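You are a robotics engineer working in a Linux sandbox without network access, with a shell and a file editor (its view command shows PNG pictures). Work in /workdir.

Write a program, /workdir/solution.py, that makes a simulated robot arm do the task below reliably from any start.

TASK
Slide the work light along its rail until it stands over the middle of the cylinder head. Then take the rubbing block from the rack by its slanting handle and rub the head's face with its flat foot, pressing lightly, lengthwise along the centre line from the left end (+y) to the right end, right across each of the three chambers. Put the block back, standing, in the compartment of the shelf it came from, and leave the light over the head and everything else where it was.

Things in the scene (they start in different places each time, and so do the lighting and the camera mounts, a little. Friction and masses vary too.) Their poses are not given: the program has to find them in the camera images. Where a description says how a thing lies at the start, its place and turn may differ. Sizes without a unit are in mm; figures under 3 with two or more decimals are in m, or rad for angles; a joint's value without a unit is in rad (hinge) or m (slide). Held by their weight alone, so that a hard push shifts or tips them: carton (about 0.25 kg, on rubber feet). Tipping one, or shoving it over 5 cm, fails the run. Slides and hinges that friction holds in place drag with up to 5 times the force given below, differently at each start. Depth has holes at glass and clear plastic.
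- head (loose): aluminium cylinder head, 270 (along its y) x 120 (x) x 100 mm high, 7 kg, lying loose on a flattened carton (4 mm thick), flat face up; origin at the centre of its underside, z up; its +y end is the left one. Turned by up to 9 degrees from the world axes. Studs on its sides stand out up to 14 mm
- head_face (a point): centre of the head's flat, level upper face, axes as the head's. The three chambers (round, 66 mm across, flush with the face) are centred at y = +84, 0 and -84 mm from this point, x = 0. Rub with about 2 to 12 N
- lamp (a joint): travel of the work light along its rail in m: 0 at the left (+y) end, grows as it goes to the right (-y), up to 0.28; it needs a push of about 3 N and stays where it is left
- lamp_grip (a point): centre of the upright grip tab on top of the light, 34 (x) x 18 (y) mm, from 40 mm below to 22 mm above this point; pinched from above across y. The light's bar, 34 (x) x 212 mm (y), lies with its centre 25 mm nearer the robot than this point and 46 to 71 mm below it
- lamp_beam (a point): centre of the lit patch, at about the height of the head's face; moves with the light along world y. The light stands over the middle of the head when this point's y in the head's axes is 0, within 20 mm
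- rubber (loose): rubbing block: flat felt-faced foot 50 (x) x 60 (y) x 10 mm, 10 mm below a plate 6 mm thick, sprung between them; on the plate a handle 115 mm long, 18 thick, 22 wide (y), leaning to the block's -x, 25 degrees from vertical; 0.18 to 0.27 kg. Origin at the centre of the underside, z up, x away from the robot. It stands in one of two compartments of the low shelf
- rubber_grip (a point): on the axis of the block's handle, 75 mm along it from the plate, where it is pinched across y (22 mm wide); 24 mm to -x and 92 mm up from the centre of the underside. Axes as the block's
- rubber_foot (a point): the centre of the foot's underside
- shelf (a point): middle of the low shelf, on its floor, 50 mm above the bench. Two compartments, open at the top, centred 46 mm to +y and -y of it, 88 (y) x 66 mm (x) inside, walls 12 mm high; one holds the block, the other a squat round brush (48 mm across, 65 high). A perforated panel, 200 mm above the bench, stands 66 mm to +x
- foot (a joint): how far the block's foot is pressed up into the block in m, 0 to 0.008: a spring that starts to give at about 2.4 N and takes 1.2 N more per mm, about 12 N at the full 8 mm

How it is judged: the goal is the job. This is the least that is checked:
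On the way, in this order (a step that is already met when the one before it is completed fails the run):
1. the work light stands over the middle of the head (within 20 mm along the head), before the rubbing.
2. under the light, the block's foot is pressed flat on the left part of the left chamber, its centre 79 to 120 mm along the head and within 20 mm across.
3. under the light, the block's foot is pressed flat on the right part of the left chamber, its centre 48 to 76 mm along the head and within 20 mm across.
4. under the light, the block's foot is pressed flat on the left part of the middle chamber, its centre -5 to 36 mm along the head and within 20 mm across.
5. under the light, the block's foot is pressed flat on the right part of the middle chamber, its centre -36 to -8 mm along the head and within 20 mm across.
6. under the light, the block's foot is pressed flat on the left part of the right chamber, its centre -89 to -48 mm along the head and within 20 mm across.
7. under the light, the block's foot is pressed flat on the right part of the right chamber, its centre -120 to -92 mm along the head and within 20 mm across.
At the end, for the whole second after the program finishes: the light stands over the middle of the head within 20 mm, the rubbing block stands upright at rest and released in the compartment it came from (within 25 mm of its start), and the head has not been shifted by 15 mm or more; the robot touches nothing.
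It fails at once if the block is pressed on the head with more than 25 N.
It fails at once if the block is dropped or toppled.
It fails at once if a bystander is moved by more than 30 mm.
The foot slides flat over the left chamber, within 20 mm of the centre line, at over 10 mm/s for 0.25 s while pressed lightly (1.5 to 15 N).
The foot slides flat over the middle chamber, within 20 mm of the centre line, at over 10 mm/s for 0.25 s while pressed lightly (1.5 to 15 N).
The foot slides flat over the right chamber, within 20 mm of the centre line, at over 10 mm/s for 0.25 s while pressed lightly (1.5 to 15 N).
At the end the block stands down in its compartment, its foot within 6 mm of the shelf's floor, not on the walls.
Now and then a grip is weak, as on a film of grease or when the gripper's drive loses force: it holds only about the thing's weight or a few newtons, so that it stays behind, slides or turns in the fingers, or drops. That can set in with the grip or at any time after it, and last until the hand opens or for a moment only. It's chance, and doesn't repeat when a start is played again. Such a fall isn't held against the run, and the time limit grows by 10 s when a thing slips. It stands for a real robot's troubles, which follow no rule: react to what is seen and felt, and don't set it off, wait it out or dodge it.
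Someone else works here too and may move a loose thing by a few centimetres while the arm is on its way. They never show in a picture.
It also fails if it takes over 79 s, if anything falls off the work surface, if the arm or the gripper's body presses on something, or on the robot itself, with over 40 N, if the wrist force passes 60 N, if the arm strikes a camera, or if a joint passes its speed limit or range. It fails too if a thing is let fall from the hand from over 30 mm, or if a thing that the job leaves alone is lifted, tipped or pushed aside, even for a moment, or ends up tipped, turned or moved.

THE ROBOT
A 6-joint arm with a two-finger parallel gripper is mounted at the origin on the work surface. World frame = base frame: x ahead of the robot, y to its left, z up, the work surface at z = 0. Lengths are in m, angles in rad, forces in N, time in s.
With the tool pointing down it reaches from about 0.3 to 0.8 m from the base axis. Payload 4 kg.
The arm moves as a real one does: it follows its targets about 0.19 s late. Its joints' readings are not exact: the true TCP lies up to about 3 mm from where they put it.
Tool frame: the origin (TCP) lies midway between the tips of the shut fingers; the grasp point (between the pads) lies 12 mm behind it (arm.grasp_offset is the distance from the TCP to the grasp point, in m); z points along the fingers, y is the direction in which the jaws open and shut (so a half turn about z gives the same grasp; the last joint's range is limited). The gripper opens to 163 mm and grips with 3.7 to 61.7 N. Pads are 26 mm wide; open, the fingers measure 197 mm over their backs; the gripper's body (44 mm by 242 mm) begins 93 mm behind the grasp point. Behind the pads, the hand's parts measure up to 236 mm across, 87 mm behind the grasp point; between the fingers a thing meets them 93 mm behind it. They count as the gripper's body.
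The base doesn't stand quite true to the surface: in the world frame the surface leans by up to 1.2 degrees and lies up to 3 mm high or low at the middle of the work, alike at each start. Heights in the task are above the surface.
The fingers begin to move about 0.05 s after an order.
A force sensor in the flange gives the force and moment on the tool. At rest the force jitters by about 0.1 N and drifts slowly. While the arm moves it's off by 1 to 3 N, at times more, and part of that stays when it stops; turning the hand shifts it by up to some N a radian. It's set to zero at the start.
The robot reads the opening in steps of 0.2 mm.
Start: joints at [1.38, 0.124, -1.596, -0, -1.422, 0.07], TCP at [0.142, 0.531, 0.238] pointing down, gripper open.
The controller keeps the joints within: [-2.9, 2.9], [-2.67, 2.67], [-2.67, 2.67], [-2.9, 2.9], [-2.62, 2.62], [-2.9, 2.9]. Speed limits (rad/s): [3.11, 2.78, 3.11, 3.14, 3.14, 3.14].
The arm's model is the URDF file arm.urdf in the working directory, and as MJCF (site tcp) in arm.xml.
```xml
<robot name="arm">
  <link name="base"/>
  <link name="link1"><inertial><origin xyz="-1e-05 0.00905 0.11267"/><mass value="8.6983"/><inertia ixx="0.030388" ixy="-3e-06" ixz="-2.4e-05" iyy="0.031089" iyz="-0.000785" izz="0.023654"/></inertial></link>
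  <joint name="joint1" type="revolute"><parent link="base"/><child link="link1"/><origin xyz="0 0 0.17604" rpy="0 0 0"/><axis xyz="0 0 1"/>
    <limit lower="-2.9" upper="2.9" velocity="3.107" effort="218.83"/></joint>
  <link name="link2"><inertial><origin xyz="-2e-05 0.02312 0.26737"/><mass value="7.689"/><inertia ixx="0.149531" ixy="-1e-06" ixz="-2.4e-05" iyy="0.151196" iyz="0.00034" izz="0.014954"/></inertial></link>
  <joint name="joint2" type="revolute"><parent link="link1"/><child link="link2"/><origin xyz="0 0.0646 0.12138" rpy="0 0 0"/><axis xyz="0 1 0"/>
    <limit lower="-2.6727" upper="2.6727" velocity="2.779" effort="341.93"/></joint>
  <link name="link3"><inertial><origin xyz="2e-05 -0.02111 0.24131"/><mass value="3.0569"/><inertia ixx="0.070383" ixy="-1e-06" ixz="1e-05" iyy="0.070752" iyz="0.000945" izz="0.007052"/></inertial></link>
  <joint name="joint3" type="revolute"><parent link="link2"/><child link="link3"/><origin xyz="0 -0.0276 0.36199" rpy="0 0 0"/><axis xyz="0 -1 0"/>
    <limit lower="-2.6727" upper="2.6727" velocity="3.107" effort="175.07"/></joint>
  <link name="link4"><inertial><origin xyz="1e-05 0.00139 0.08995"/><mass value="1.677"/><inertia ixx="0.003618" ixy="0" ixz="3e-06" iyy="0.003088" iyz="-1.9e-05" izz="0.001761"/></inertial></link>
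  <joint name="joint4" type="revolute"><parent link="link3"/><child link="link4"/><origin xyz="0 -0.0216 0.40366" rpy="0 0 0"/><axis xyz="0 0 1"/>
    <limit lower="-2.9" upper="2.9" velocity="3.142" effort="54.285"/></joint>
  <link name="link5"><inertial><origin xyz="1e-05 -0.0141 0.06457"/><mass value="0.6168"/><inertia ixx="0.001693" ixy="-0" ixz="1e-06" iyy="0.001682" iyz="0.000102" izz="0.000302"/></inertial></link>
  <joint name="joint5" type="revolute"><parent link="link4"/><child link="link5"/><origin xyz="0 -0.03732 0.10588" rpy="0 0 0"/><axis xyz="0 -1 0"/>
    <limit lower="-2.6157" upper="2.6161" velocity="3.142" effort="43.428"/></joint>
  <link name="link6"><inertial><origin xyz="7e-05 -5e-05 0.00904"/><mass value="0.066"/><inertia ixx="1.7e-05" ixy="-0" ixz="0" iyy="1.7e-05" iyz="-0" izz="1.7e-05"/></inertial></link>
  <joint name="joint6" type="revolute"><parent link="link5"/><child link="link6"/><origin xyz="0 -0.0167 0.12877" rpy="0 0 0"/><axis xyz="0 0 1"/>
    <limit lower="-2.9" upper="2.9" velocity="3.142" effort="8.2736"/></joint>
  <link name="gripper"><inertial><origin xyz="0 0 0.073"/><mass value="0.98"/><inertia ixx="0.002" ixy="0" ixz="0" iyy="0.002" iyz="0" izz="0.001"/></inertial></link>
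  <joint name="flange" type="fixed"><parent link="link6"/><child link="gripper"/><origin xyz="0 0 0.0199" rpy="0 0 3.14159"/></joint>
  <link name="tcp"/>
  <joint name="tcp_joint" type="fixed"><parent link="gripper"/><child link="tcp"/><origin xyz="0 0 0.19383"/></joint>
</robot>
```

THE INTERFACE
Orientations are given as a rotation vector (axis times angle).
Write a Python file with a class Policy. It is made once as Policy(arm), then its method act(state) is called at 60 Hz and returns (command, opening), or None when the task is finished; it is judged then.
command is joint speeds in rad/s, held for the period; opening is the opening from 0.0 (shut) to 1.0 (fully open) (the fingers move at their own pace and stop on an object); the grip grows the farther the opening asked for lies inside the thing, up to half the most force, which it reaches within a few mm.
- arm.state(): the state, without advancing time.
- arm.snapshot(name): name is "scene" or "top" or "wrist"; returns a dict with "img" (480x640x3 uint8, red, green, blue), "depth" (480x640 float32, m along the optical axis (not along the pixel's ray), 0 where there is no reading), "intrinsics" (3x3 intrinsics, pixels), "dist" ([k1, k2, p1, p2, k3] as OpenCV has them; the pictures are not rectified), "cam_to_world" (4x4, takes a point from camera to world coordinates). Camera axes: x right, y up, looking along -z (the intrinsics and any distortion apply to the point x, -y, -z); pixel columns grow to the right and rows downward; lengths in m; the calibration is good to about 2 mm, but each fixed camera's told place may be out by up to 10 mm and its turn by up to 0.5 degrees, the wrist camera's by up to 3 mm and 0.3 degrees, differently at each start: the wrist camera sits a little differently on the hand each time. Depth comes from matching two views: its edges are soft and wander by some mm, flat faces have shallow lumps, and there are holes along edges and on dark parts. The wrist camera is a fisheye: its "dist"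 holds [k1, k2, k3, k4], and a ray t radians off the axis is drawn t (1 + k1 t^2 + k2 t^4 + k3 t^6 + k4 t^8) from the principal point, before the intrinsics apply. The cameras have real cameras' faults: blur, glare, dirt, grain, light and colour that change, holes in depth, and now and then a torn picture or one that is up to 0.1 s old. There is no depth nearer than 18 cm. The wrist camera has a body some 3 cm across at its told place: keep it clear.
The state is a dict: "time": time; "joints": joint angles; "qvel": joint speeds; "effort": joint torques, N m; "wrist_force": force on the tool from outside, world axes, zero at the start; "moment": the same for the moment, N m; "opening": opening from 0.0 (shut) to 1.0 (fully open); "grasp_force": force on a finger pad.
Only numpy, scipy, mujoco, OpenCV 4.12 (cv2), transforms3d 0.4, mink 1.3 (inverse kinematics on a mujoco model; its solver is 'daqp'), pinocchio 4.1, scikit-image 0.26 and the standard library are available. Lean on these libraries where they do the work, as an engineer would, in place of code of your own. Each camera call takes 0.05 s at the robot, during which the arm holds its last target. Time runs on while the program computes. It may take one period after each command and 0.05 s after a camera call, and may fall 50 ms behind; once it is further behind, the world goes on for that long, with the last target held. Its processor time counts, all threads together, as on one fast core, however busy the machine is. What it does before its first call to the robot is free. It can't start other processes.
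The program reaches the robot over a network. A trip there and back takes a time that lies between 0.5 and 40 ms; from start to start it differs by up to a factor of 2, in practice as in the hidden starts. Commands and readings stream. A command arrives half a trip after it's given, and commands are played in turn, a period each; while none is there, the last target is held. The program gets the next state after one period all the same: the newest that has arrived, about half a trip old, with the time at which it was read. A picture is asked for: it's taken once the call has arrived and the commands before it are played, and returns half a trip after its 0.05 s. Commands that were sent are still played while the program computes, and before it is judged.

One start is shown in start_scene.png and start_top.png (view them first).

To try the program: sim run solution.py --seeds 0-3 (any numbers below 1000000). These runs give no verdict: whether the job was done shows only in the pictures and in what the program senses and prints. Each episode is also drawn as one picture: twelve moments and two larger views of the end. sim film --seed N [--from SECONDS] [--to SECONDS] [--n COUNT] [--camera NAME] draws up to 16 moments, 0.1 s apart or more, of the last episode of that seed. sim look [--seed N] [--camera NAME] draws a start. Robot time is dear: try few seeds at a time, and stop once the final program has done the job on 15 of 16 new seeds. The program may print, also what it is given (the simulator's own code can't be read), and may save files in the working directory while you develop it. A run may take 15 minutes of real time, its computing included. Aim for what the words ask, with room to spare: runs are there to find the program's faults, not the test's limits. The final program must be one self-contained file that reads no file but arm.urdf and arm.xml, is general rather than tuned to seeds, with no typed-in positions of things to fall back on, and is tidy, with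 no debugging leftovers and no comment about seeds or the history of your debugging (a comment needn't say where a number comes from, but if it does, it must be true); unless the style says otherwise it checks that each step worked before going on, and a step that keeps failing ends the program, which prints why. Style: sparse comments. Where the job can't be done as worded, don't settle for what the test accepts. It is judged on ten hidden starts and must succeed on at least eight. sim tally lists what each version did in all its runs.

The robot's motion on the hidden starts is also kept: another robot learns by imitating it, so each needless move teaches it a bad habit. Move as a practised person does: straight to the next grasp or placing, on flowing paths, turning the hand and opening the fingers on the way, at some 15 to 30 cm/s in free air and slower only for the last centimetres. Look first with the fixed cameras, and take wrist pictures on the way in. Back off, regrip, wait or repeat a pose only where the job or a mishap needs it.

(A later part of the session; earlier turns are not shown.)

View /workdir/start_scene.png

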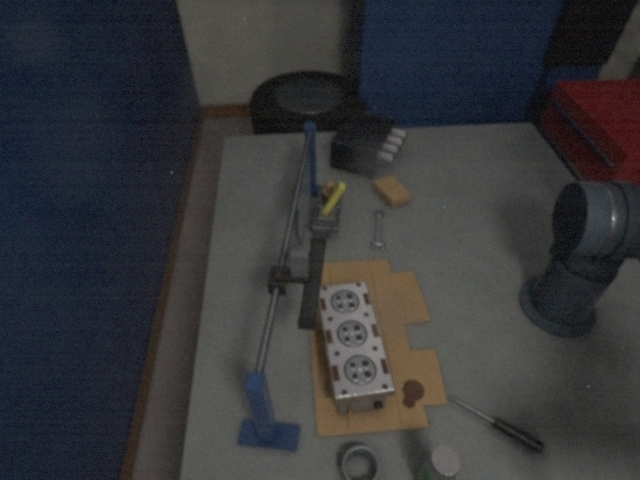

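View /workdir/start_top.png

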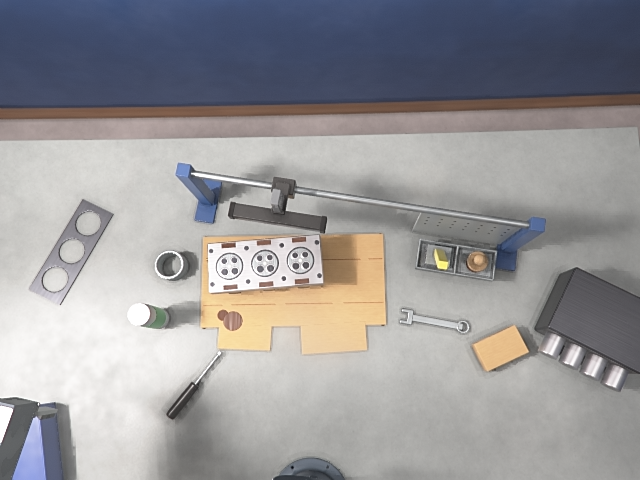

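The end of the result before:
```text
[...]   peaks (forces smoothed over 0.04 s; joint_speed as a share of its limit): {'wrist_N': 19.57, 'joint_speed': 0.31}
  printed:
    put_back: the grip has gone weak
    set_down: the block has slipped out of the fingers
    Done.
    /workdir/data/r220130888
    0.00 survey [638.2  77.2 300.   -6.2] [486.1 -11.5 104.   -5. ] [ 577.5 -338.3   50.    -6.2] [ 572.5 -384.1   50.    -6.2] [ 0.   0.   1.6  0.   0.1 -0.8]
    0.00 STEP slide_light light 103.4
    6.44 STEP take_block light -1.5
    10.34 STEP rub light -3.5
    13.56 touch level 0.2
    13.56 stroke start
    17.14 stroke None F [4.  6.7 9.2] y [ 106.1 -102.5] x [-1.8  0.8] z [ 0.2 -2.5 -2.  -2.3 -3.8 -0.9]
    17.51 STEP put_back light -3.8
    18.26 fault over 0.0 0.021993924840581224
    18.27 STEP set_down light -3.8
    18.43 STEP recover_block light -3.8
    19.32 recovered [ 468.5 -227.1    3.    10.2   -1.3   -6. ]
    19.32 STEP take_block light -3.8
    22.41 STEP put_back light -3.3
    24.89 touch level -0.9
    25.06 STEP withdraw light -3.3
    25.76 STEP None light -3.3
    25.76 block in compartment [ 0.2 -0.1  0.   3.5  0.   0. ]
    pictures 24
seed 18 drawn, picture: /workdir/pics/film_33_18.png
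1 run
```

```bash
cd /workdir; sim film --seed 17 --from 9.4 --to 12.4 --n 12 --camera wrist; sim film --seed 18 --from 17.6 --to 23.6 --n 16 --camera scene;  grep -v "# g" data/r220099931/ev | tail; grep "# g" data/r220130888/ev | awk 'NR%3==0'
```

```text
picture: /workdir/pics/part_0_17.png
picture: /workdir/pics/part_1_18.png
7.73  #5 shelf True [ 625.8 -271.    50.     0.     0.     0. ]
8.71  #7 inhand [-0.1 -0.5 -2.4  0.   0.2  0. ] held [ 0.4 -0.3 -1.7  0.   0.1  0. ]
9.36  #8 inhand [ 0.1 -0.5 -2.3  0.   0.2  0. ] held [ 0.4 -0.3 -1.7  0.   0.1  0. ]
9.61 STEP rub light -1.8
10.04 fault over 0.0 0.021952201958497744
10.06 STEP set_down light -1.8
10.06  #9 inhand [-90.1 -13.7 -89.2   0.  -21.4   0. ] held [ 0.4 -0.3 -1.7  0.   0.1  0. ]
10.06  #10 inhand None held [ 0.4 -0.3 -1.7  0.   0.1  0. ]
10.06 STEP recover_block light -1.8
11.08 top check at 8.4 light 2.8 rel yaw -0.7
17.56 # g 30.84 21.970
17.61 # g 30.84 21.970
17.66 # g 30.84 21.970
17.71 # g 15.69 21.970
17.76 # g 0.83 21.970
17.81 # g 1.49 21.968
17.86 # g 2.88 21.976
17.91 # g 2.86 21.976
17.96 # g 0.24 21.980
18.01 # g 1.81 21.988
18.06 # g 2.31 21.994
18.11 # g 2.30 22.000
18.16 # g 1.71 22.005
18.21 # g 0.00 21.999
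```

View /workdir/pics/part_0_17.png

View /workdir/pics/part_1_18.png

View /workdir/pics/film_32_17.png

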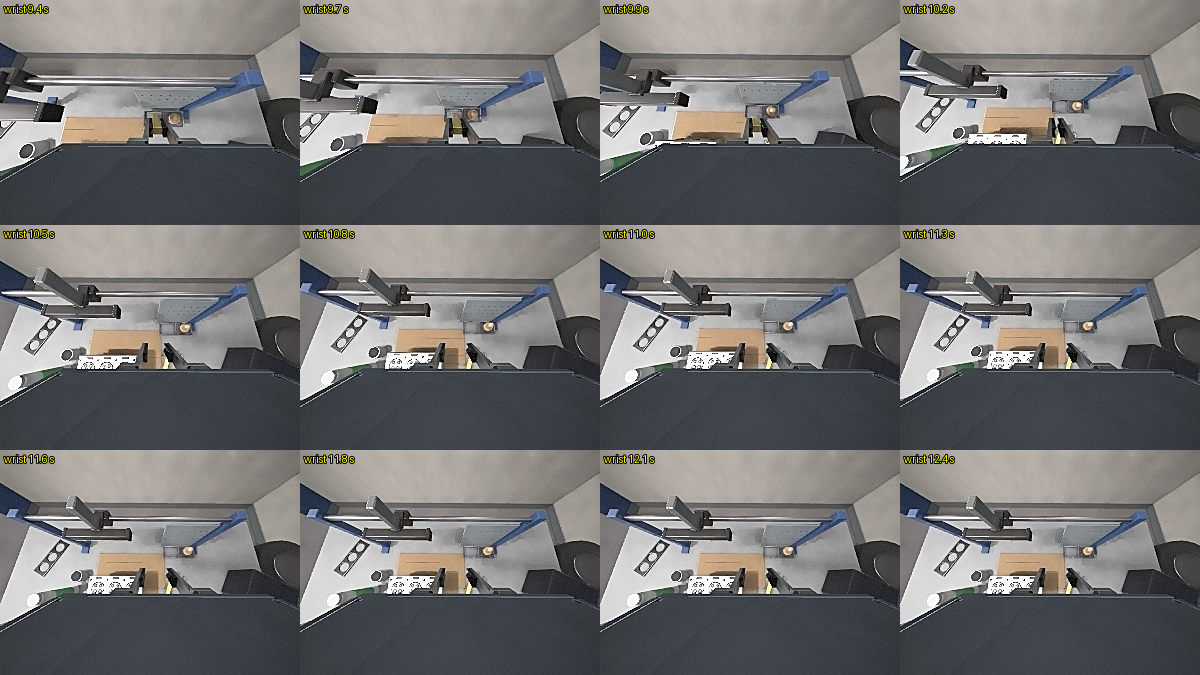

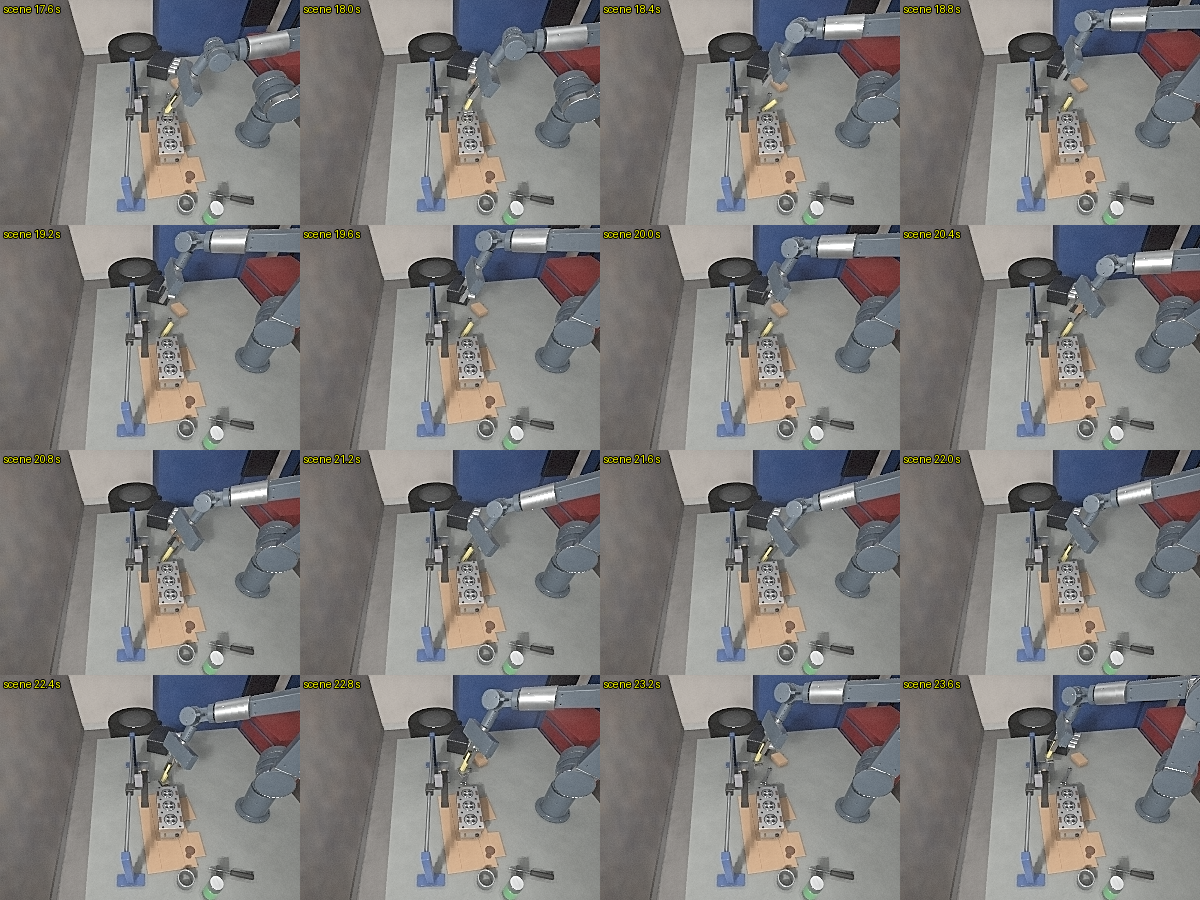

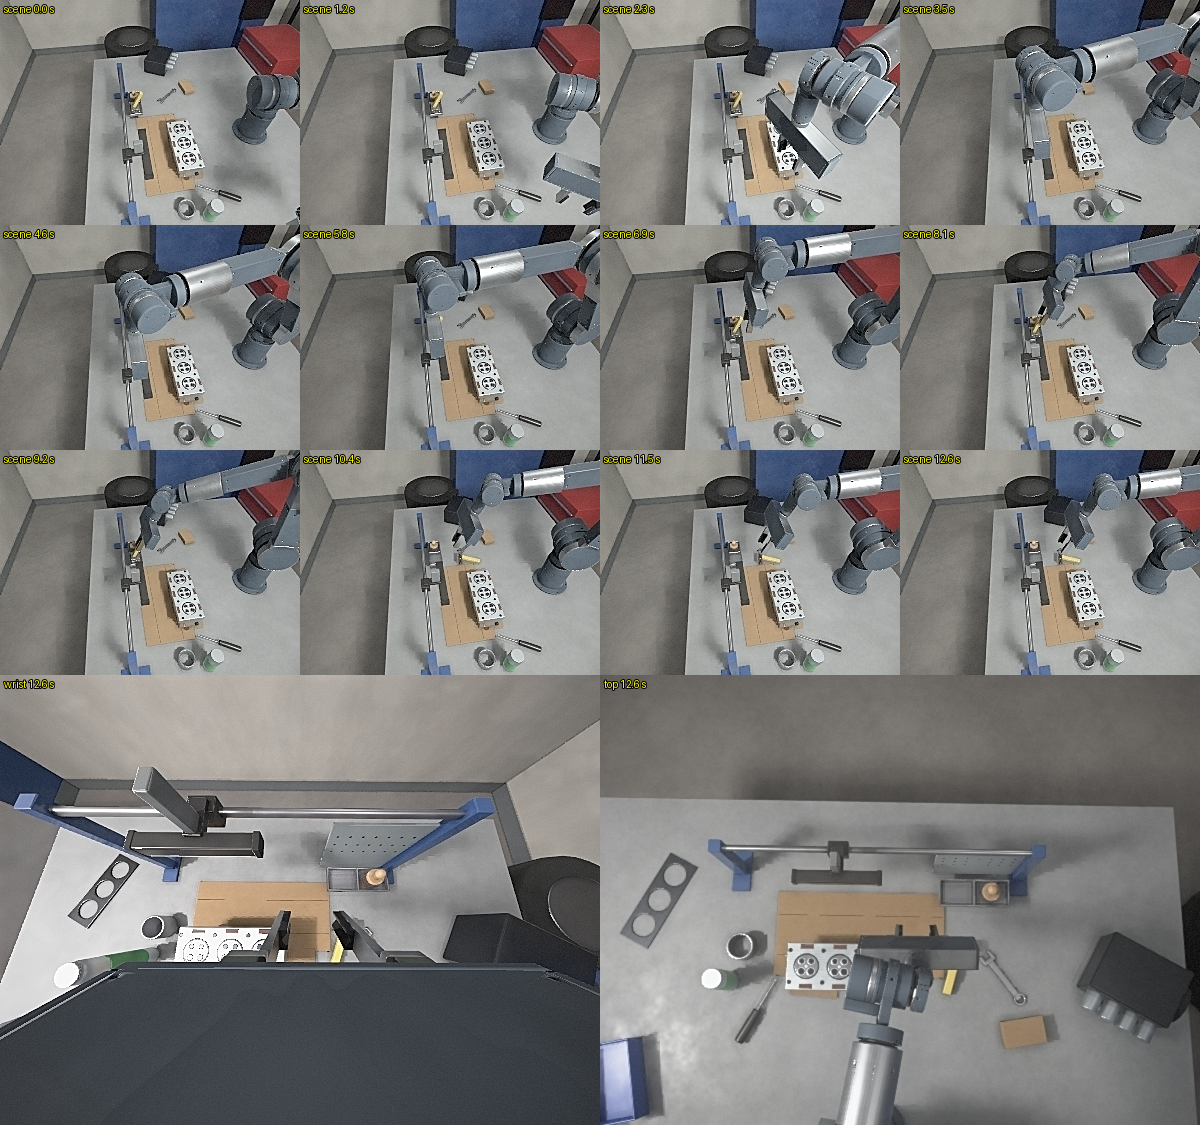

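```bash
cd /workdir; PYTHONPATH=dev python - <<'E'
from ed import Ed
e=Ed()
e.between("    def recover_block",None,'''    def recover_block(self):
        """Rise clear and look for the dropped block, from a second place too if need be."""
        hand = self.hand
        below = hand.pose[:3] * [1, 1, 0] + [0, 0, SHELF_Z]
        for height in (0.25, 0.33):
            hand.opening = FULL_OPENING if hand.pose[Z] > 0.2 else READY_OPENING
            hand.aim(compose(hand.goal, offset(z=max(height - hand.goal[Z], 0))))
            yield from hand.settle()
            for camera in ("wrist", "wrist", "top"):
                block = find_fallen_block(self.view(camera), below)
                if block is None or np.abs(block[[PITCH, ROLL]]).max() > 0.4 or abs(block[YAW]) > 1.1:
                    continue
                support = self.support_under(block)
                flat = np.abs(block[[PITCH, ROLL]]).max() < 0.1 and abs(block[Z] - support) < 0.009
                self.block = offset(block[X], block[Y], support, block[YAW]) if flat else block
                return
        raise Failure("the dropped block has toppled or swung round, or is out of sight")
''')
e.between("def light_error","# ---------------------------------------------------------------- motion",'''def light_error(tab, head):
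    """How far the beam lies along the head from its middle."""
    return relative(head, compose(tab, offset(x=-BEAM_FROM_TAB)))[Y]


''')
e.rep("BAR_FROM_TAB = 0.025\n","# The lit patch shows in no picture. It is assumed about halfway between the bar and the head's usual place.\nBEAM_FROM_TAB = 0.10\n")
e.rep('''        if self.block is None:
            return self.recover_block
''','''        if self.block is None:
            return self.recover_block
        if self.surveyed_tab is not None:
            return self.slide_light
''')
e.rep('''            print("Done.")
''','''            low, high = np.percentile(self.presses, [0, 100])
            print(f"Done: light {1000 * abs(light_error(self.tab, self.head)):.0f} mm from the middle, "
                  f"rubbed with {low:.1f} to {high:.1f} N, "
                  f"block {1000 * gap(self.block, self.compartment()):.0f} mm from its compartment's centre.")
''')
e.rep("        self.slipped = self.rubbed = False\n","        self.slipped = self.rubbed = False\n        self.presses = []\n")
e.rep("        level, unpressed = hand.pose[Z], 0.0\n","        level, unpressed, self.presses = hand.pose[Z], 0.0, []\n")
e.rep("            pressing = hand.pressing()\n            unpressed","            pressing = hand.pressing()\n            self.presses.append(pressing)\n            unpressed")
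e.save()
E
sim tally | tail -30; cat solution.py
```

```text
versions 1-3: 10 runs
version 4, t.py: 2 runs, on seeds 0-1; peak wrist force 9 N, highest fall 0 mm, largest shift of a thing to be left alone 6 mm
version 5, t.py: 8 runs, on seeds 1-8; peak wrist force 21 N, highest fall 0 mm, largest shift of a thing to be left alone 7 mm
version 6, t.py: 4 runs, on seeds 9-12; peak wrist force 22 N, highest fall 0 mm, largest shift of a thing to be left alone 6 mm
version 7, t_13.py: 1 runs, on seeds 13; peak wrist force 19 N, highest fall 0 mm, largest shift of a thing to be left alone 6 mm
version 8, t_14.py: 1 runs, on seeds 14; peak wrist force 18 N, highest fall 0 mm, largest shift of a thing to be left alone 2 mm
version 9, t_15.py: 1 runs, on seeds 15; peak wrist force 17 N, highest fall 0 mm, largest shift of a thing to be left alone 2 mm
version 10, t_16.py: 1 runs, on seeds 16; peak wrist force 17 N, highest fall 6 mm, largest shift of a thing to be left alone 1 mm
version 11, t_13.py: 1 runs, on seeds 13; peak wrist force 19 N, highest fall 0 mm, largest shift of a thing to be left alone 6 mm
version 12, t_13.py: 1 runs, on seeds 13; peak wrist force 19 N, highest fall 0 mm, largest shift of a thing to be left alone 6 mm
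version 13, t_14.py: 1 runs, on seeds 14; peak wrist force 18 N, highest fall 0 mm, largest shift of a thing to be left alone 1 mm
version 14, t_17.py: 1 runs, on seeds 17; peak wrist force 16 N, highest fall 87 mm, largest shift of a thing to be left alone 294 mm
version 15, t_18.py: 1 runs, on seeds 18; peak wrist force 20 N, highest fall 68 mm, largest shift of a thing to be left alone 15 mm
The program as it stands hasn't run.
"""Slide the work light over the cylinder head, rub the head with the block, put the block back.

Poses are [x, y, z, yaw, pitch, roll] in the bench frame (z = 0 on the work surface).
The hand's frame lies at the grasp point, with z back along the fingers and y across the jaws.
"""
import copy
from collections import Counter, deque
from pathlib import Path

import cv2
import mink
import mujoco
import numpy as np
from scipy.optimize import least_squares
from scipy.spatial.transform import Rotation

cv2.setNumThreads(1)

DT = 1 / 60
X, Y, Z, YAW, PITCH, ROLL = range(6)
FULL_OPENING = 0.163
READY_OPENING = 0.062
JOINT_SPEED = 1.8
TRAVEL_SPEED = 0.27
TURN_SPEED = 0.8
RAMP = 0.45
ARM_STIFFNESS = 3000.0
TRIES = 4
WORK_MIDDLE = np.array([0.55, 0.0])  # halfway across the arm's reach

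HEAD_SIZE, FACE_Z = (0.120, 0.270), 0.104
SHELF_SIZE, SHELF_Z, WALL = (0.074, 0.188), 0.050, 0.012
COMPARTMENT_Y = 0.046
RAIL_Z = 0.245
TAB_SIZE, TAB_TOP, TAB_GRIP_Z = (0.034, 0.018), 0.320, 0.300
# The lit patch shows in no picture. It is assumed about halfway between the bar and the head's usual place.
BEAM_FROM_TAB = 0.10
LEAN = np.radians(25)
GRIP = np.array([-0.024, 0, 0.092, 0, -LEAN, 0])
FOOT = np.r_[Rotation.from_euler("y", LEAN).apply(-GRIP[:3]), 0, LEAN, 0]
HANDLE_HALF = np.array([0.009, 0.011, 0.0575])
HANDLE_MIDDLE = np.array([0, 0, -0.0175])
HANDLE_MISFIT = 0.003
FOOT_HALF_LENGTH = 0.025
PLATE_TOP = 0.026
CARRY_Z = 0.135
FRONT_OF_SHELF = 0.06

RUB_FROM, RUB_TO = 0.106, -0.107
RUB_SPEED, RUB_FORCE = 0.065, 6.5
FORCE_GAIN = 0.002
LIGHT_TOLERANCE = 0.010


class Mishap(Exception):
    """A step did not work; it may be tried again."""


class Failure(Exception):
    """The job cannot go on."""


# ---------------------------------------------------------------- geometry

def matrix(pose):
    m = np.eye(4)
    m[:3, :3] = Rotation.from_euler("ZYX", pose[3:]).as_matrix()
    m[:3, 3] = pose[:3]
    return m


def pose_of(m):
    return np.r_[m[:3, 3], Rotation.from_matrix(m[:3, :3]).as_euler("ZYX")]


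def offset(x=0.0, y=0.0, z=0.0, yaw=0.0, pitch=0.0):
    return np.array([x, y, z, yaw, pitch, 0.0])


def compose(pose, local):
    return pose_of(matrix(pose) @ matrix(local))


def relative(pose, other):
    return pose_of(np.linalg.inv(matrix(pose)) @ matrix(other))


def transform(m, points):
    return points @ m[:3, :3].T + m[:3, 3]


def gap(a, b):
    return np.linalg.norm(a[:3] - b[:3])


def box_distance(points, half):
    d = np.abs(points) - half
    return np.linalg.norm(np.maximum(d, 0), axis=-1) + np.minimum(d.max(-1), 0)


def plane_frame(plane):
    """Frame on the plane z = a x + b y + c that keeps the x and y of the middle of the work."""
    m = matrix([0, 0, 0, 0, -np.arctan(plane[0]), np.arctan(plane[1])])
    m[:3, 3] = np.r_[WORK_MIDDLE, plane @ np.r_[WORK_MIDDLE, 1]] - m[:3, :2] @ WORK_MIDDLE
    return m


# ---------------------------------------------------------------- vision

class View:
    """One picture, with its camera placed by the 4x4 `correction`."""

    def __init__(self, shot, correction):
        self.img, self.depth = shot["img"], shot["depth"]
        self.k = np.array(shot["intrinsics"], float)
        self.dist = np.array(shot["dist"], float)
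        self.lens = cv2.fisheye if len(self.dist) == 4 else cv2
        self.camera = correction @ shot["cam_to_world"] @ np.diag([1.0, -1, -1, 1])

    def placed(self, camera):
        view = copy.copy(self)
        view.camera = camera
        return view

    def rays(self, pixels):
        flat = self.lens.undistortPoints(pixels.reshape(-1, 1, 2).astype(float), self.k, self.dist)
        return np.c_[flat[:, 0], np.ones(len(flat))]

    def points(self, pixels):
        depth = self.depth[pixels[:, 1], pixels[:, 0]]
        seen = depth > 0
        if not seen.any():
            return np.zeros((0, 3))
        return transform(self.camera, self.rays(pixels[seen]) * depth[seen, None])

    def pixels_near(self, centre, radius):
        """Image window (rows, columns) that holds a ball, or None if it is out of view."""
        corners = centre + radius * np.r_[np.eye(3), -np.eye(3)]
        local = transform(np.linalg.inv(self.camera), corners)
        if local[:, 2].min() < 0.01:
            return None
        uv = self.lens.projectPoints(local[None], np.zeros(3), np.zeros(3), self.k, self.dist)[0]
        low = np.maximum(uv.reshape(-1, 2).min(0), 0).astype(int)
        high = np.minimum(uv.reshape(-1, 2).max(0), self.depth.shape[::-1]).astype(int)
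        return np.s_[low[1]:high[1], low[0]:high[0]] if (high - low > 8).all() else None

    def cloud(self, window=np.s_[0:480, 0:640], step=1):
        rows, cols = np.mgrid[window][:, ::step, ::step]
        return self.points(np.c_[cols.ravel(), rows.ravel()])

    def heights(self, pose, half, cell):
        """Grid on the level plane through `pose`, and the height seen along the ray through each cell."""
        count = np.round(np.asarray(half) / cell).astype(int)
        i, j = np.meshgrid(*(np.arange(2 * n + 1) for n in count))
        grid = np.array([[cell, 0, -cell * count[0]], [0, cell, -cell * count[1]], [0, 0, 0], [0, 0, 1]])
        homography = (np.linalg.inv(self.camera) @ matrix(pose) @ grid)[:3]
        maps = self.lens.initUndistortRectifyMap(
            self.k, self.dist, np.eye(3), np.linalg.inv(homography), i.shape[::-1], cv2.CV_32FC1)
        depth = cv2.remap(self.depth, *maps, cv2.INTER_NEAREST)
        to_plane = homography[2, 0] * i + homography[2, 1] * j + homography[2, 2]
        eye = self.camera[2, 3]
        height = eye + (pose[Z] - eye) * depth / np.maximum(to_plane, 1e-3)
        height[(depth <= 0) | (to_plane < 0.05)] = np.nan
        return cell * np.dstack([i - count[0], j - count[1]]), height


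def fit_bench(view):
    """Plane z = a x + b y + c of the work surface, in the frame of the view."""
    points = view.cloud(step=6)
    points = points[np.linalg.norm(points[:, :2] - WORK_MIDDLE, axis=1) < 0.6]
    terms = np.c_[points[:, :2], np.ones(len(points))]
    plane = np.zeros(3)
    for band in (0.035, 0.012, 0.006, 0.004, 0.004):
        near = np.abs(points[:, Z] - terms @ plane) < band
        if near.sum() < 200:
            return None
        plane = np.linalg.lstsq(terms[near], points[near, Z], rcond=None)[0]
    return plane


def find_slab(view, guess, size, top, reach, below=0.012, above=0.016):
    """Pose of a level rectangle of known size and height; hidden parts count neither way."""
    cell, half = (0.003 if reach < 0.1 else 0.004), np.array(size) / 2
    plane = offset(guess[X], guess[Y], top - 0.4 * below, guess[YAW])
    xy, height = view.heights(plane, half + reach + 0.03, cell)
    label = (np.abs(height - top - (above - below) / 2) < (above + below) / 2).astype(np.float32)
    label -= height < top - below

    rim = int(0.02 / cell)
    template = np.pad(np.ones(np.round(2 * half[::-1] / cell).astype(int), np.float32), rim, constant_values=-1)
    corner = cv2.minMaxLoc(cv2.matchTemplate(label, template, cv2.TM_CCORR))[3]
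    fit = np.r_[xy[0, 0] + cell * (corner + (np.array(template.shape[::-1]) - 1) / 2), 0]
    xy, label = xy[label != 0], label[label != 0]

    def outside(p, cells):
        c, s = np.cos(p[2]), np.sin(p[2])
        return np.abs((cells - p[:2]) @ [[c, -s], [s, c]]) - half

    for soft in (0.012, 0.005):
        near = np.abs(outside(fit, xy).max(1)) < 2.5 * soft
        if near.sum() < 50:
            return None
        cells, wanted = xy[near], label[near]
        fit = least_squares(lambda p: np.tanh(outside(p, cells).max(1) / soft) + wanted, fit,
                            x_scale=[1, 1, 10], ftol=1e-4, max_nfev=15).x

    edge = outside(fit, xy)
    for axis in (X, Y):
        for side in (-1, 1):
            strip = (np.abs(edge[:, axis] + side * 0.009) < 0.005) & (edge[:, 1 - axis] < 0)
            agree = label[strip] == side
            if agree.sum() * cell ** 2 / 0.010 < 0.3 * size[1 - axis] or agree.mean() < 0.6:
                return None
    return compose(plane, offset(fit[0], fit[1], top - plane[Z], fit[2]))


def find_head(view, guess, reach=0.06):
    return find_slab(view, guess, HEAD_SIZE, FACE_Z, reach)


def find_shelf(view, guess, reach=0.025):
    """The shelf is fixed to the rail's frame and keeps its turn."""
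    rim = find_slab(view, guess, SHELF_SIZE, SHELF_Z + WALL, reach, below=0.024, above=0.02)
    return None if rim is None else offset(rim[X], rim[Y], SHELF_Z, guess[YAW])


def find_rail(points):
    """Pose of the longest line at the rail's height, with its y axis along it."""
    xy = points[np.abs(points[:, Z] - RAIL_Z) < 0.02, :2]
    if len(xy) < 100:
        return None
    best = np.zeros(0, int)
    for yaw in np.radians(np.arange(-20, 21)):
        across = xy @ [np.cos(yaw), np.sin(yaw)]
        cells = np.unique(np.round(across / 0.01) * 1000 + np.round(xy[:, Y] / 0.02) + 500) // 1000
        rows, length = np.unique(cells, return_counts=True)
        if length.max() > len(best):
            best, line = np.zeros(length.max()), np.abs(across - 0.01 * rows[length.argmax()]) < 0.015
    if len(best) * 0.02 < 0.4:
        return None
    dy, dx, y, x = cv2.fitLine(xy[line, ::-1].astype(np.float32), cv2.DIST_L1, 0, 1e-4, 1e-4).ravel()
    return offset(x, y, RAIL_Z, -np.arctan(dx / dy))


def centre_of(xy, size, tolerance):
    """Centre of the main cluster of points, if it spans a rectangle of about this size."""
    if len(xy) >= 20:
        xy = xy[np.linalg.norm(xy - np.median(xy, axis=0), axis=1) < max(size)]
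    if len(xy) < 20:
        return None
    low, high = np.percentile(xy, [3, 97], axis=0)
    return (low + high) / 2 if np.abs(high - low - size).max() < tolerance else None


def find_tab(view, guess):
    """Pinch pose of the light's grip tab, the only thing that stands so high."""
    window = view.pixels_near(guess[:3] + [0, 0, 0.02], 0.07)
    if window is None:
        return None
    points = view.cloud(window, step=1 + view.depth[window].size // 15000)
    local = transform(np.linalg.inv(matrix(guess)), points[np.abs(points[:, Z] - TAB_TOP) < 0.014])[:, :2]
    middle = centre_of(local[np.linalg.norm(local, axis=1) < 0.06], TAB_SIZE, 0.013)
    return None if middle is None else compose(guess, offset(*middle))


def handle_corners():
    """The part of the handle above the plate, in the grip's frame."""
    corners = []
    for x in (-HANDLE_HALF[X], HANDLE_HALF[X]):
        root = (PLATE_TOP - GRIP[Z] - x * np.sin(LEAN)) / np.cos(LEAN)
        corners += [(x, y, z) for y in (-HANDLE_HALF[Y], HANDLE_HALF[Y])
                    for z in (root, HANDLE_MIDDLE[Z] + HANDLE_HALF[Z])]
    return np.array(corners)


def yellow_patch(view, window, far):
    """Outline and inner pixels of the yellowest patch in an image window.

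    Overexposed cardboard is pale yellow too, so more is asked of pixels deeper than `far`."""
    img = cv2.GaussianBlur(view.img[window].astype(np.float32), (0, 0), 0.8)
    grey = np.median(img[::3, ::3], axis=(0, 1)) + 1
    balanced = img * np.clip(grey.mean() / grey, 0.9, 1.1)
    red, green, blue = cv2.split(np.where(img.max(2, keepdims=True) > 245, img, balanced))
    yellow = green - blue - 1.2 * np.abs(red - green)
    purity = yellow / (green + 0.15 * np.percentile(green[::3, ::3], 95) + 1)
    peak = cv2.blur(purity, (5, 5)).max()
    if peak < 0.08:
        return None
    mask = purity > peak * np.where(view.depth[window] > far, 0.65, 0.22)
    mask &= yellow > 0.38 * cv2.dilate(yellow, np.ones((5, 5)))
    mask = cv2.morphologyEx(mask.astype(np.uint8), cv2.MORPH_OPEN, np.ones((3, 3)))
    mask = cv2.morphologyEx(mask, cv2.MORPH_CLOSE, np.ones((5, 5)))
    count, labels = cv2.connectedComponents(mask)
    if count < 2:
        return None
    strength = np.bincount(labels.ravel(), (np.maximum(purity, 0) ** 6).ravel())
    patch = (labels == 1 + strength[1:].argmax()).astype(np.uint8)
    origin = [window[1].start, window[0].start]
    outline = cv2.findContours(patch, cv2.RETR_EXTERNAL, cv2.CHAIN_APPROX_NONE)[0][0][:, 0] + origin
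    inner = np.argwhere(cv2.erode(patch, np.ones((3, 3))))[:, ::-1] + origin
    return outline[::1 + len(outline) // 100], inner[::1 + len(inner) // 60]


def fit_handle(view, patch, grip, free):
    """Fit the handle to a patch's outline and depth, varying the `free` entries of the pose `grip`.

    Returns the grip's pose and the outline's mean misfit in m."""
    rays, points = view.rays(patch[0]) @ view.camera[:3, :3].T, view.points(patch[1])
    eye = view.camera[:3, 3]
    facing = Rotation.align_vectors([rays.mean(0)], [[0, 0, 1]])[0].as_matrix()
    angles = np.linspace(0, 2 * np.pi, 16, endpoint=False)
    directions = np.array([np.cos(angles), np.sin(angles)])
    corners, distance = handle_corners(), np.linalg.norm(grip[:3] - eye)

    def flatten(vectors):
        vectors = vectors @ facing
        return distance * vectors[:, :2] / vectors[:, 2:]

    outline = flatten(rays)

    def by_extent(model):
        return (outline @ directions).max(0) - (model @ directions).max(0)

    def by_edges(model):
        hull = model[cv2.convexHull(model.astype(np.float32), returnPoints=False)[:, 0]]
        normals = (np.roll(hull, -1, axis=0) - hull)[:, ::-1] * [1, -1]
        normals /= np.linalg.norm(normals, axis=1, keepdims=True)
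        return (outline @ normals.T - (hull * normals).sum(1)).max(1)
< truncated lines 343-678 >
...+ 0.6 * seen if near else seen)
        return near

    def confirm(self, needed=(), also=()):
        """Look again as long as something seems to have moved: a lone picture may be old or torn."""
        for _ in range(TRIES):
            view = self.view()
            if self.held is not None:
                self.glance(view)
            needed = [name for name in needed if not self.sight(view, name)]
            also = [name for name in also if self.sight(view, name) is False]
            if not needed and not also:
                break
        return not needed

    def grip_in_hand(self, view):
        return find_grip(view.placed(self.mount), self.held, [X, Y, Z, PITCH], radius=0.08)

    def grip_is_steady(self, view):
        """Compare the handle with where it was in the hand; a second picture may overrule an alarm."""
        moved = None
        for again in (False, True):
            seen = self.grip_in_hand(self.view() if again else view)
            if seen is None:
                break
            moved = seen + self.held_bias
            if gap(moved, self.held) < 0.005 and abs(moved[PITCH] - self.held[PITCH]) < 0.06:
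                return True
        if moved is None:
            return True
        if box_distance(relative(moved, offset())[:3] - HANDLE_MIDDLE, HANDLE_HALF) > 0.02:
            self.lose_block("the block has stayed behind")
        self.held = moved
        return False

    def slip(self, why):
        if not self.slipped:
            self.slipped = True
            raise Mishap(why)

    def glance(self, view):
        if not self.grip_is_steady(view):
            self.slip("the block has moved in the fingers")

    def feel_grip(self):
        if self.hand.width < HANDLE_HALF[Y]:
            self.lose_block("the block has slipped out of the fingers")
        if self.hand.state["grasp_force"] < 10:
            self.slip("the grip has gone weak")

    def lose_block(self, why):
        self.hand.brake()
        self.hand.watch = self.held = self.block = None
        raise Mishap(why)

    def lit(self):
        return abs(light_error(self.tab, self.head)) < LIGHT_TOLERANCE

    def check_light(self):
        """Look from above; the top camera overrules what is known only if it twice finds the light off."""
        for _ in range(2):
            view = self.view("top")
            tab, head = find_tab(view, self.tab), find_head(view, self.head)
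            if tab is None or head is None or abs(light_error(tab, head)) < LIGHT_TOLERANCE:
                return
        self.tab, self.head = tab, head

    def compartment(self):
        return compose(self.shelf, offset(y=self.compartment_y))

    def block_is_home(self):
        local = relative(self.compartment(), self.block)
        return abs(local[X]) < 0.010 and abs(local[Y]) < 0.016 and abs(local[Z]) < 0.005

    # ---- the light

    def slide_light(self):
        hand = self.hand

        def above_tab():
            return compose(self.tab, offset(x=-0.01, z=0.085))

        hand.opening = READY_OPENING
        if relative(self.tab, hand.goal)[X] > -0.3 and hand.goal[Z] < TAB_TOP:
            yield from hand.go(hand.goal + offset(z=TAB_TOP + 0.02 - hand.goal[Z]))
        yield from hand.go(above_tab(), left=1.1)
        if self.surveyed_tab is not None:
            surveyed = self.head
            self.sight(self.view(), "head")
            self.tab = self.tab + offset(*np.clip((self.head - surveyed)[:2], -0.02, 0.02))
        yield from hand.go(above_tab(), left=0.48, ramp=0.3)
        if not self.confirm(["tab"], ["head"]):
            yield from hand.play()
            raise Mishap("the light's tab is not in sight")
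        self.register_top()
        yield from hand.go(above_tab(), left=0.35, ramp=0.18)
        gripped = False
        if (yield from hand.reach(self.tab)):
            yield from hand.close()
            gripped = yield from hand.grips(TAB_SIZE[Y])
        if gripped:
            yield from self.push_light()
        yield from hand.release()
        yield from hand.go(compose(hand.goal, offset(x=-0.06, z=0.05)), left=0.33, ramp=0.35)
        if not gripped:
            raise Mishap("no firm grip on the tab")

    def push_light(self):
        hand = self.hand
        axes = matrix(self.tab)[:3, :3]
        self.tab = compose(self.tab, offset(y=relative(self.tab, hand.pose)[Y]))
        travel = -light_error(self.tab, self.head) / np.cos(self.head[YAW] - self.tab[YAW])
        hand.halt()
        hand.aim(hand.goal + offset(*axes[:, Y] * travel), 0.14)
        slide, sag_added = hand.strokes[-1], False
        while hand.strokes:
            force = (hand.force() - hand.free_force) @ axes
            if abs(force[Y]) > 32:
                hand.halt()
                yield from hand.play()
            elif not sag_added and slide.left < RAMP:
                hand.aim(hand.goal - offset(*axes[:, Y] * force[Y] / ARM_STIFFNESS), ramp=0.2)
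                sag_added = True
            binding = (force - np.clip(force, -3, 3)) * [1, 0, 1]
            yield from hand.step(offset(*axes @ binding * 0.0004))
        yield from hand.wait(lambda: np.abs(hand.state["qvel"]).max() < 0.015, 0.5)
        slack = np.sign(travel) * (hand.width - TAB_SIZE[Y]) / 2
        self.tab = compose(self.tab, offset(y=relative(self.tab, hand.pose)[Y] - slack))

    # ---- the block

    def at_handle(self, back=0.0):
        return compose(compose(self.block, GRIP), offset(z=back))

    def is_at_handle(self):
        return gap(self.hand.goal, self.at_handle()) < 0.05

    def foot_at(self, hand_pose):
        return compose(compose(hand_pose, self.held), FOOT)

    def hand_for(self, spot, z=None):
        """Hand pose that has the foot over `spot`, with its lowest edge at the spot's height or at `z`."""
        pose = compose(spot, GRIP)
        foot = self.foot_at(pose)
        pose[:3] += spot[:3] - foot[:3]
        pose[Z] += FOOT_HALF_LENGTH * abs(np.sin(foot[PITCH])) + (0 if z is None else z - spot[Z])
        return pose

    def support_under(self, pose):
        for top, size, height in ((self.head, HEAD_SIZE, FACE_Z), (self.shelf, SHELF_SIZE, SHELF_Z)):
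            if (np.abs(relative(top, pose)[:2]) < np.array(size) / 2).all():
                return height
        return 0.0

    def take_block(self):
        hand = self.hand
        hand.opening = READY_OPENING
        clear = True
        if not self.is_at_handle():
            yield from hand.go(self.at_handle(0.085), left=0.8)
            self.confirm(also=["head", "block"])
            if not self.lit():
                hand.brake()
                raise Mishap("the head has been moved from under the light")
            yield from hand.go(self.at_handle(0.085), left=0.35, ramp=0.25)
            clear = yield from hand.reach(self.at_handle(), left=0.55)
        if not self.confirm(["block"], ["shelf"]):
            self.lose_block("the block is not where it stood")
        if not (clear and (yield from hand.reach(self.at_handle()))):
            yield from hand.go(self.at_handle(0.085), left=0)
            raise Mishap("the fingers ran into something")
        yield from hand.close()
        self.check_light()
        if not (yield from hand.grips(2 * HANDLE_HALF[Y])):
            yield from hand.release()
            raise Mishap("no firm grip on the handle")
        self.note_grip()
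        yield from self.lift_block()

    def note_grip(self):
        view, pose = self.view(), self.hand.pose
        self.block[YAW] = pose[YAW]
        seen = find_block(view, self.block, (X, Y))
        self.block = self.block if seen is None else seen
        self.held = relative(pose, self.at_handle())
        seen = self.grip_in_hand(view)
        self.held_bias = offset() if seen is None else offset(*np.clip((self.held - seen)[:3], -0.007, 0.007))
        self.slipped = False
        self.hand.watch = self.feel_grip

    def lift_block(self):
        hand, start = self.hand, offset(*self.block[:4])
        yield from hand.go(self.hand_for(start + offset(z=0.03)), 0.12, left=0.3, ramp=0.3)
        if self.support_under(start) == SHELF_Z:
            start = compose(start, offset(x=-FRONT_OF_SHELF))
        yield from hand.go(self.hand_for(start, CARRY_Z), left=2 * RAMP - 0.28)
        if not self.grip_is_steady(self.view()):
            hand.halt()
            yield from hand.settle()
            self.slip("the block does not come along")
        yield from hand.play(RAMP)

    def carry(self, spot, left):
        """Carry the block to above `spot`, glancing at it on the way."""
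        hand = self.hand
        hand.aim(self.hand_for(spot, CARRY_Z))
        if max(s.left for s in hand.strokes) > left + 1.0:
            yield from hand.play(left + 0.7)
            self.glance(self.view())
            hand.aim(self.hand_for(spot, CARRY_Z), ramp=0.2)
        yield from hand.play(left)

    def touch_down(self, spot, press):
        """Lower the foot until it presses with `press`. Returns how far above the spot, or None if it never does."""
        hand, goal = self.hand, self.hand_for(spot)
        yield from hand.go(goal + offset(z=0.005), 0.12, left=0.1, ramp=0.3)
        hand.free_force = hand.force(12)
        while (pressing := hand.pressing()) < press:
            if hand.target[Z] < goal[Z] - 0.013:
                return None
            yield from hand.step(offset(z=FORCE_GAIN * (pressing - RUB_FORCE)))
        return hand.pose[Z] - goal[Z]

    def let_go(self):
        foot = self.foot_at(self.hand.pose)
        self.block = offset(foot[X], foot[Y], self.support_under(foot), foot[YAW])
        self.held = None
        yield from self.hand.release()

    def rub(self):
        hand = self.hand

        def start():
            return compose(self.head, offset(y=RUB_FROM))

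        yield from self.carry(start(), left=0.55)
        if not self.confirm(["head"]):
            yield from hand.play()
            raise Mishap("the head is not in sight")
        if not self.lit():
            hand.brake()
            raise Mishap("the head has been moved from under the light")
        yield from hand.go(self.hand_for(start(), CARRY_Z), left=0.3, ramp=0.2)
        if (yield from self.touch_down(start(), 4.5)) is None:
            self.slip("the handle gives way under the press")
        yield from self.stroke()
        view, rubbed_head = self.view(), self.head
        steady = self.grip_is_steady(view)
        self.sight(view, "head")
        self.rubbed = gap(self.head, rubbed_head) < 0.012 and abs(self.held[PITCH]) < 0.06
        if not steady:
            self.slip("the block has moved in the fingers")
        yield from hand.go(self.hand_for(offset(*self.foot_at(hand.goal)[:4]), CARRY_Z), 0.12, left=0.3, ramp=0.3)
        if not self.rubbed:
            raise Mishap("the foot may have missed the centre line")

    def stroke(self):
        """Slide the foot along the centre line, holding the pressing force."""
        hand = self.hand
        level, unpressed, self.presses = hand.pose[Z], 0.0, []
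        hand.aim(hand.goal + offset(*matrix(self.head)[:3, Y] * (RUB_TO - RUB_FROM)), RUB_SPEED, 0.3)
        end, overtime = hand.goal, 0.0
        while np.linalg.norm(hand.pose[:2] - end[:2]) > 0.004 and overtime < 0.5:
            pressing = hand.pressing()
            self.presses.append(pressing)
            unpressed = unpressed + DT if pressing < 2.5 else 0.0
            overtime += 0.0 if hand.strokes else DT
            if unpressed > 0.25 or hand.pose[Z] < level - 0.008:
                self.slip("the handle gives way under the press")
            if np.linalg.norm(hand.force() - hand.free_force) > 18:
                hand.halt()
                self.slip("the foot has caught on something")
            yield from hand.step(offset(z=FORCE_GAIN * (pressing - RUB_FORCE)))

    def put_back(self):
        hand = self.hand
        if np.linalg.norm((self.foot_at(hand.goal) - self.compartment())[:2]) > 0.08:
            yield from self.carry(compose(self.compartment(), offset(x=-FRONT_OF_SHELF)), left=0.5)
            self.confirm(also=["shelf"])
        if gap(self.foot_at(hand.goal), self.compartment()) > 0.035:
            yield from hand.go(self.hand_for(self.compartment() + offset(z=0.03)), 0.2, left=0.25, ramp=0.4)
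        self.glance(self.view())
        above = min(self.foot_at(hand.goal)[Z], SHELF_Z + 0.03)
        yield from hand.go(self.hand_for(self.compartment(), above), 0.1, left=0.2, ramp=0.12)
        level = yield from self.touch_down(self.compartment(), 2.5)
        if level is not None and level > 0.006:
            yield from hand.go(hand.goal + offset(z=0.025), 0.12, left=0)
            self.confirm(also=["shelf"])
            raise Mishap("the foot came down on a wall")
        yield from self.let_go()

    def withdraw(self):
        yield from self.hand.go(self.at_handle(0.08), left=0, ramp=0.35)
        if not self.confirm(["block"]):
            self.lose_block("the block is not standing where it was put")
        self.check_light()

    # ---- mishaps

    def set_down(self):
        """Stand a slipping block on the nearest safe place, to take a new grip there."""
        hand = self.hand
        hand.brake()
        self.glance(self.view())
        foot = self.foot_at(hand.pose)
        if foot[Z] > self.support_under(foot) + 0.004:
            foot = self.foot_at(hand.goal)
            spot = compose(self.head, offset(y=np.clip(relative(self.head, foot)[Y], RUB_TO, RUB_FROM)))
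            if gap(foot, self.compartment()) < gap(foot, spot):
                yield from self.put_back()
                return
            if self.support_under(foot) != FACE_Z:
                yield from self.carry(spot, left=0.3)
                self.glance(self.view())
            yield from self.touch_down(spot, 2.5)
        else:
            hand.halt()
            yield from hand.settle()
        yield from self.let_go()

    def recover_block(self):
        """Rise clear and look for the dropped block, from a second place too if need be."""
        hand = self.hand
        below = hand.pose[:3] * [1, 1, 0] + [0, 0, SHELF_Z]
        for height in (0.25, 0.33):
            hand.opening = FULL_OPENING if hand.pose[Z] > 0.2 else READY_OPENING
            hand.aim(compose(hand.goal, offset(z=max(height - hand.goal[Z], 0))))
            yield from hand.settle()
            for camera in ("wrist", "wrist", "top"):
                block = find_fallen_block(self.view(camera), below)
                if block is None or np.abs(block[[PITCH, ROLL]]).max() > 0.4 or abs(block[YAW]) > 1.1:
                    continue
                support = self.support_under(block)
                flat = np.abs(block[[PITCH, ROLL]]).max() < 0.1 and abs(block[Z] - support) < 0.009
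                self.block = offset(block[X], block[Y], support, block[YAW]) if flat else block
                return
        raise Failure("the dropped block has toppled or swung round, or is out of sight")
```

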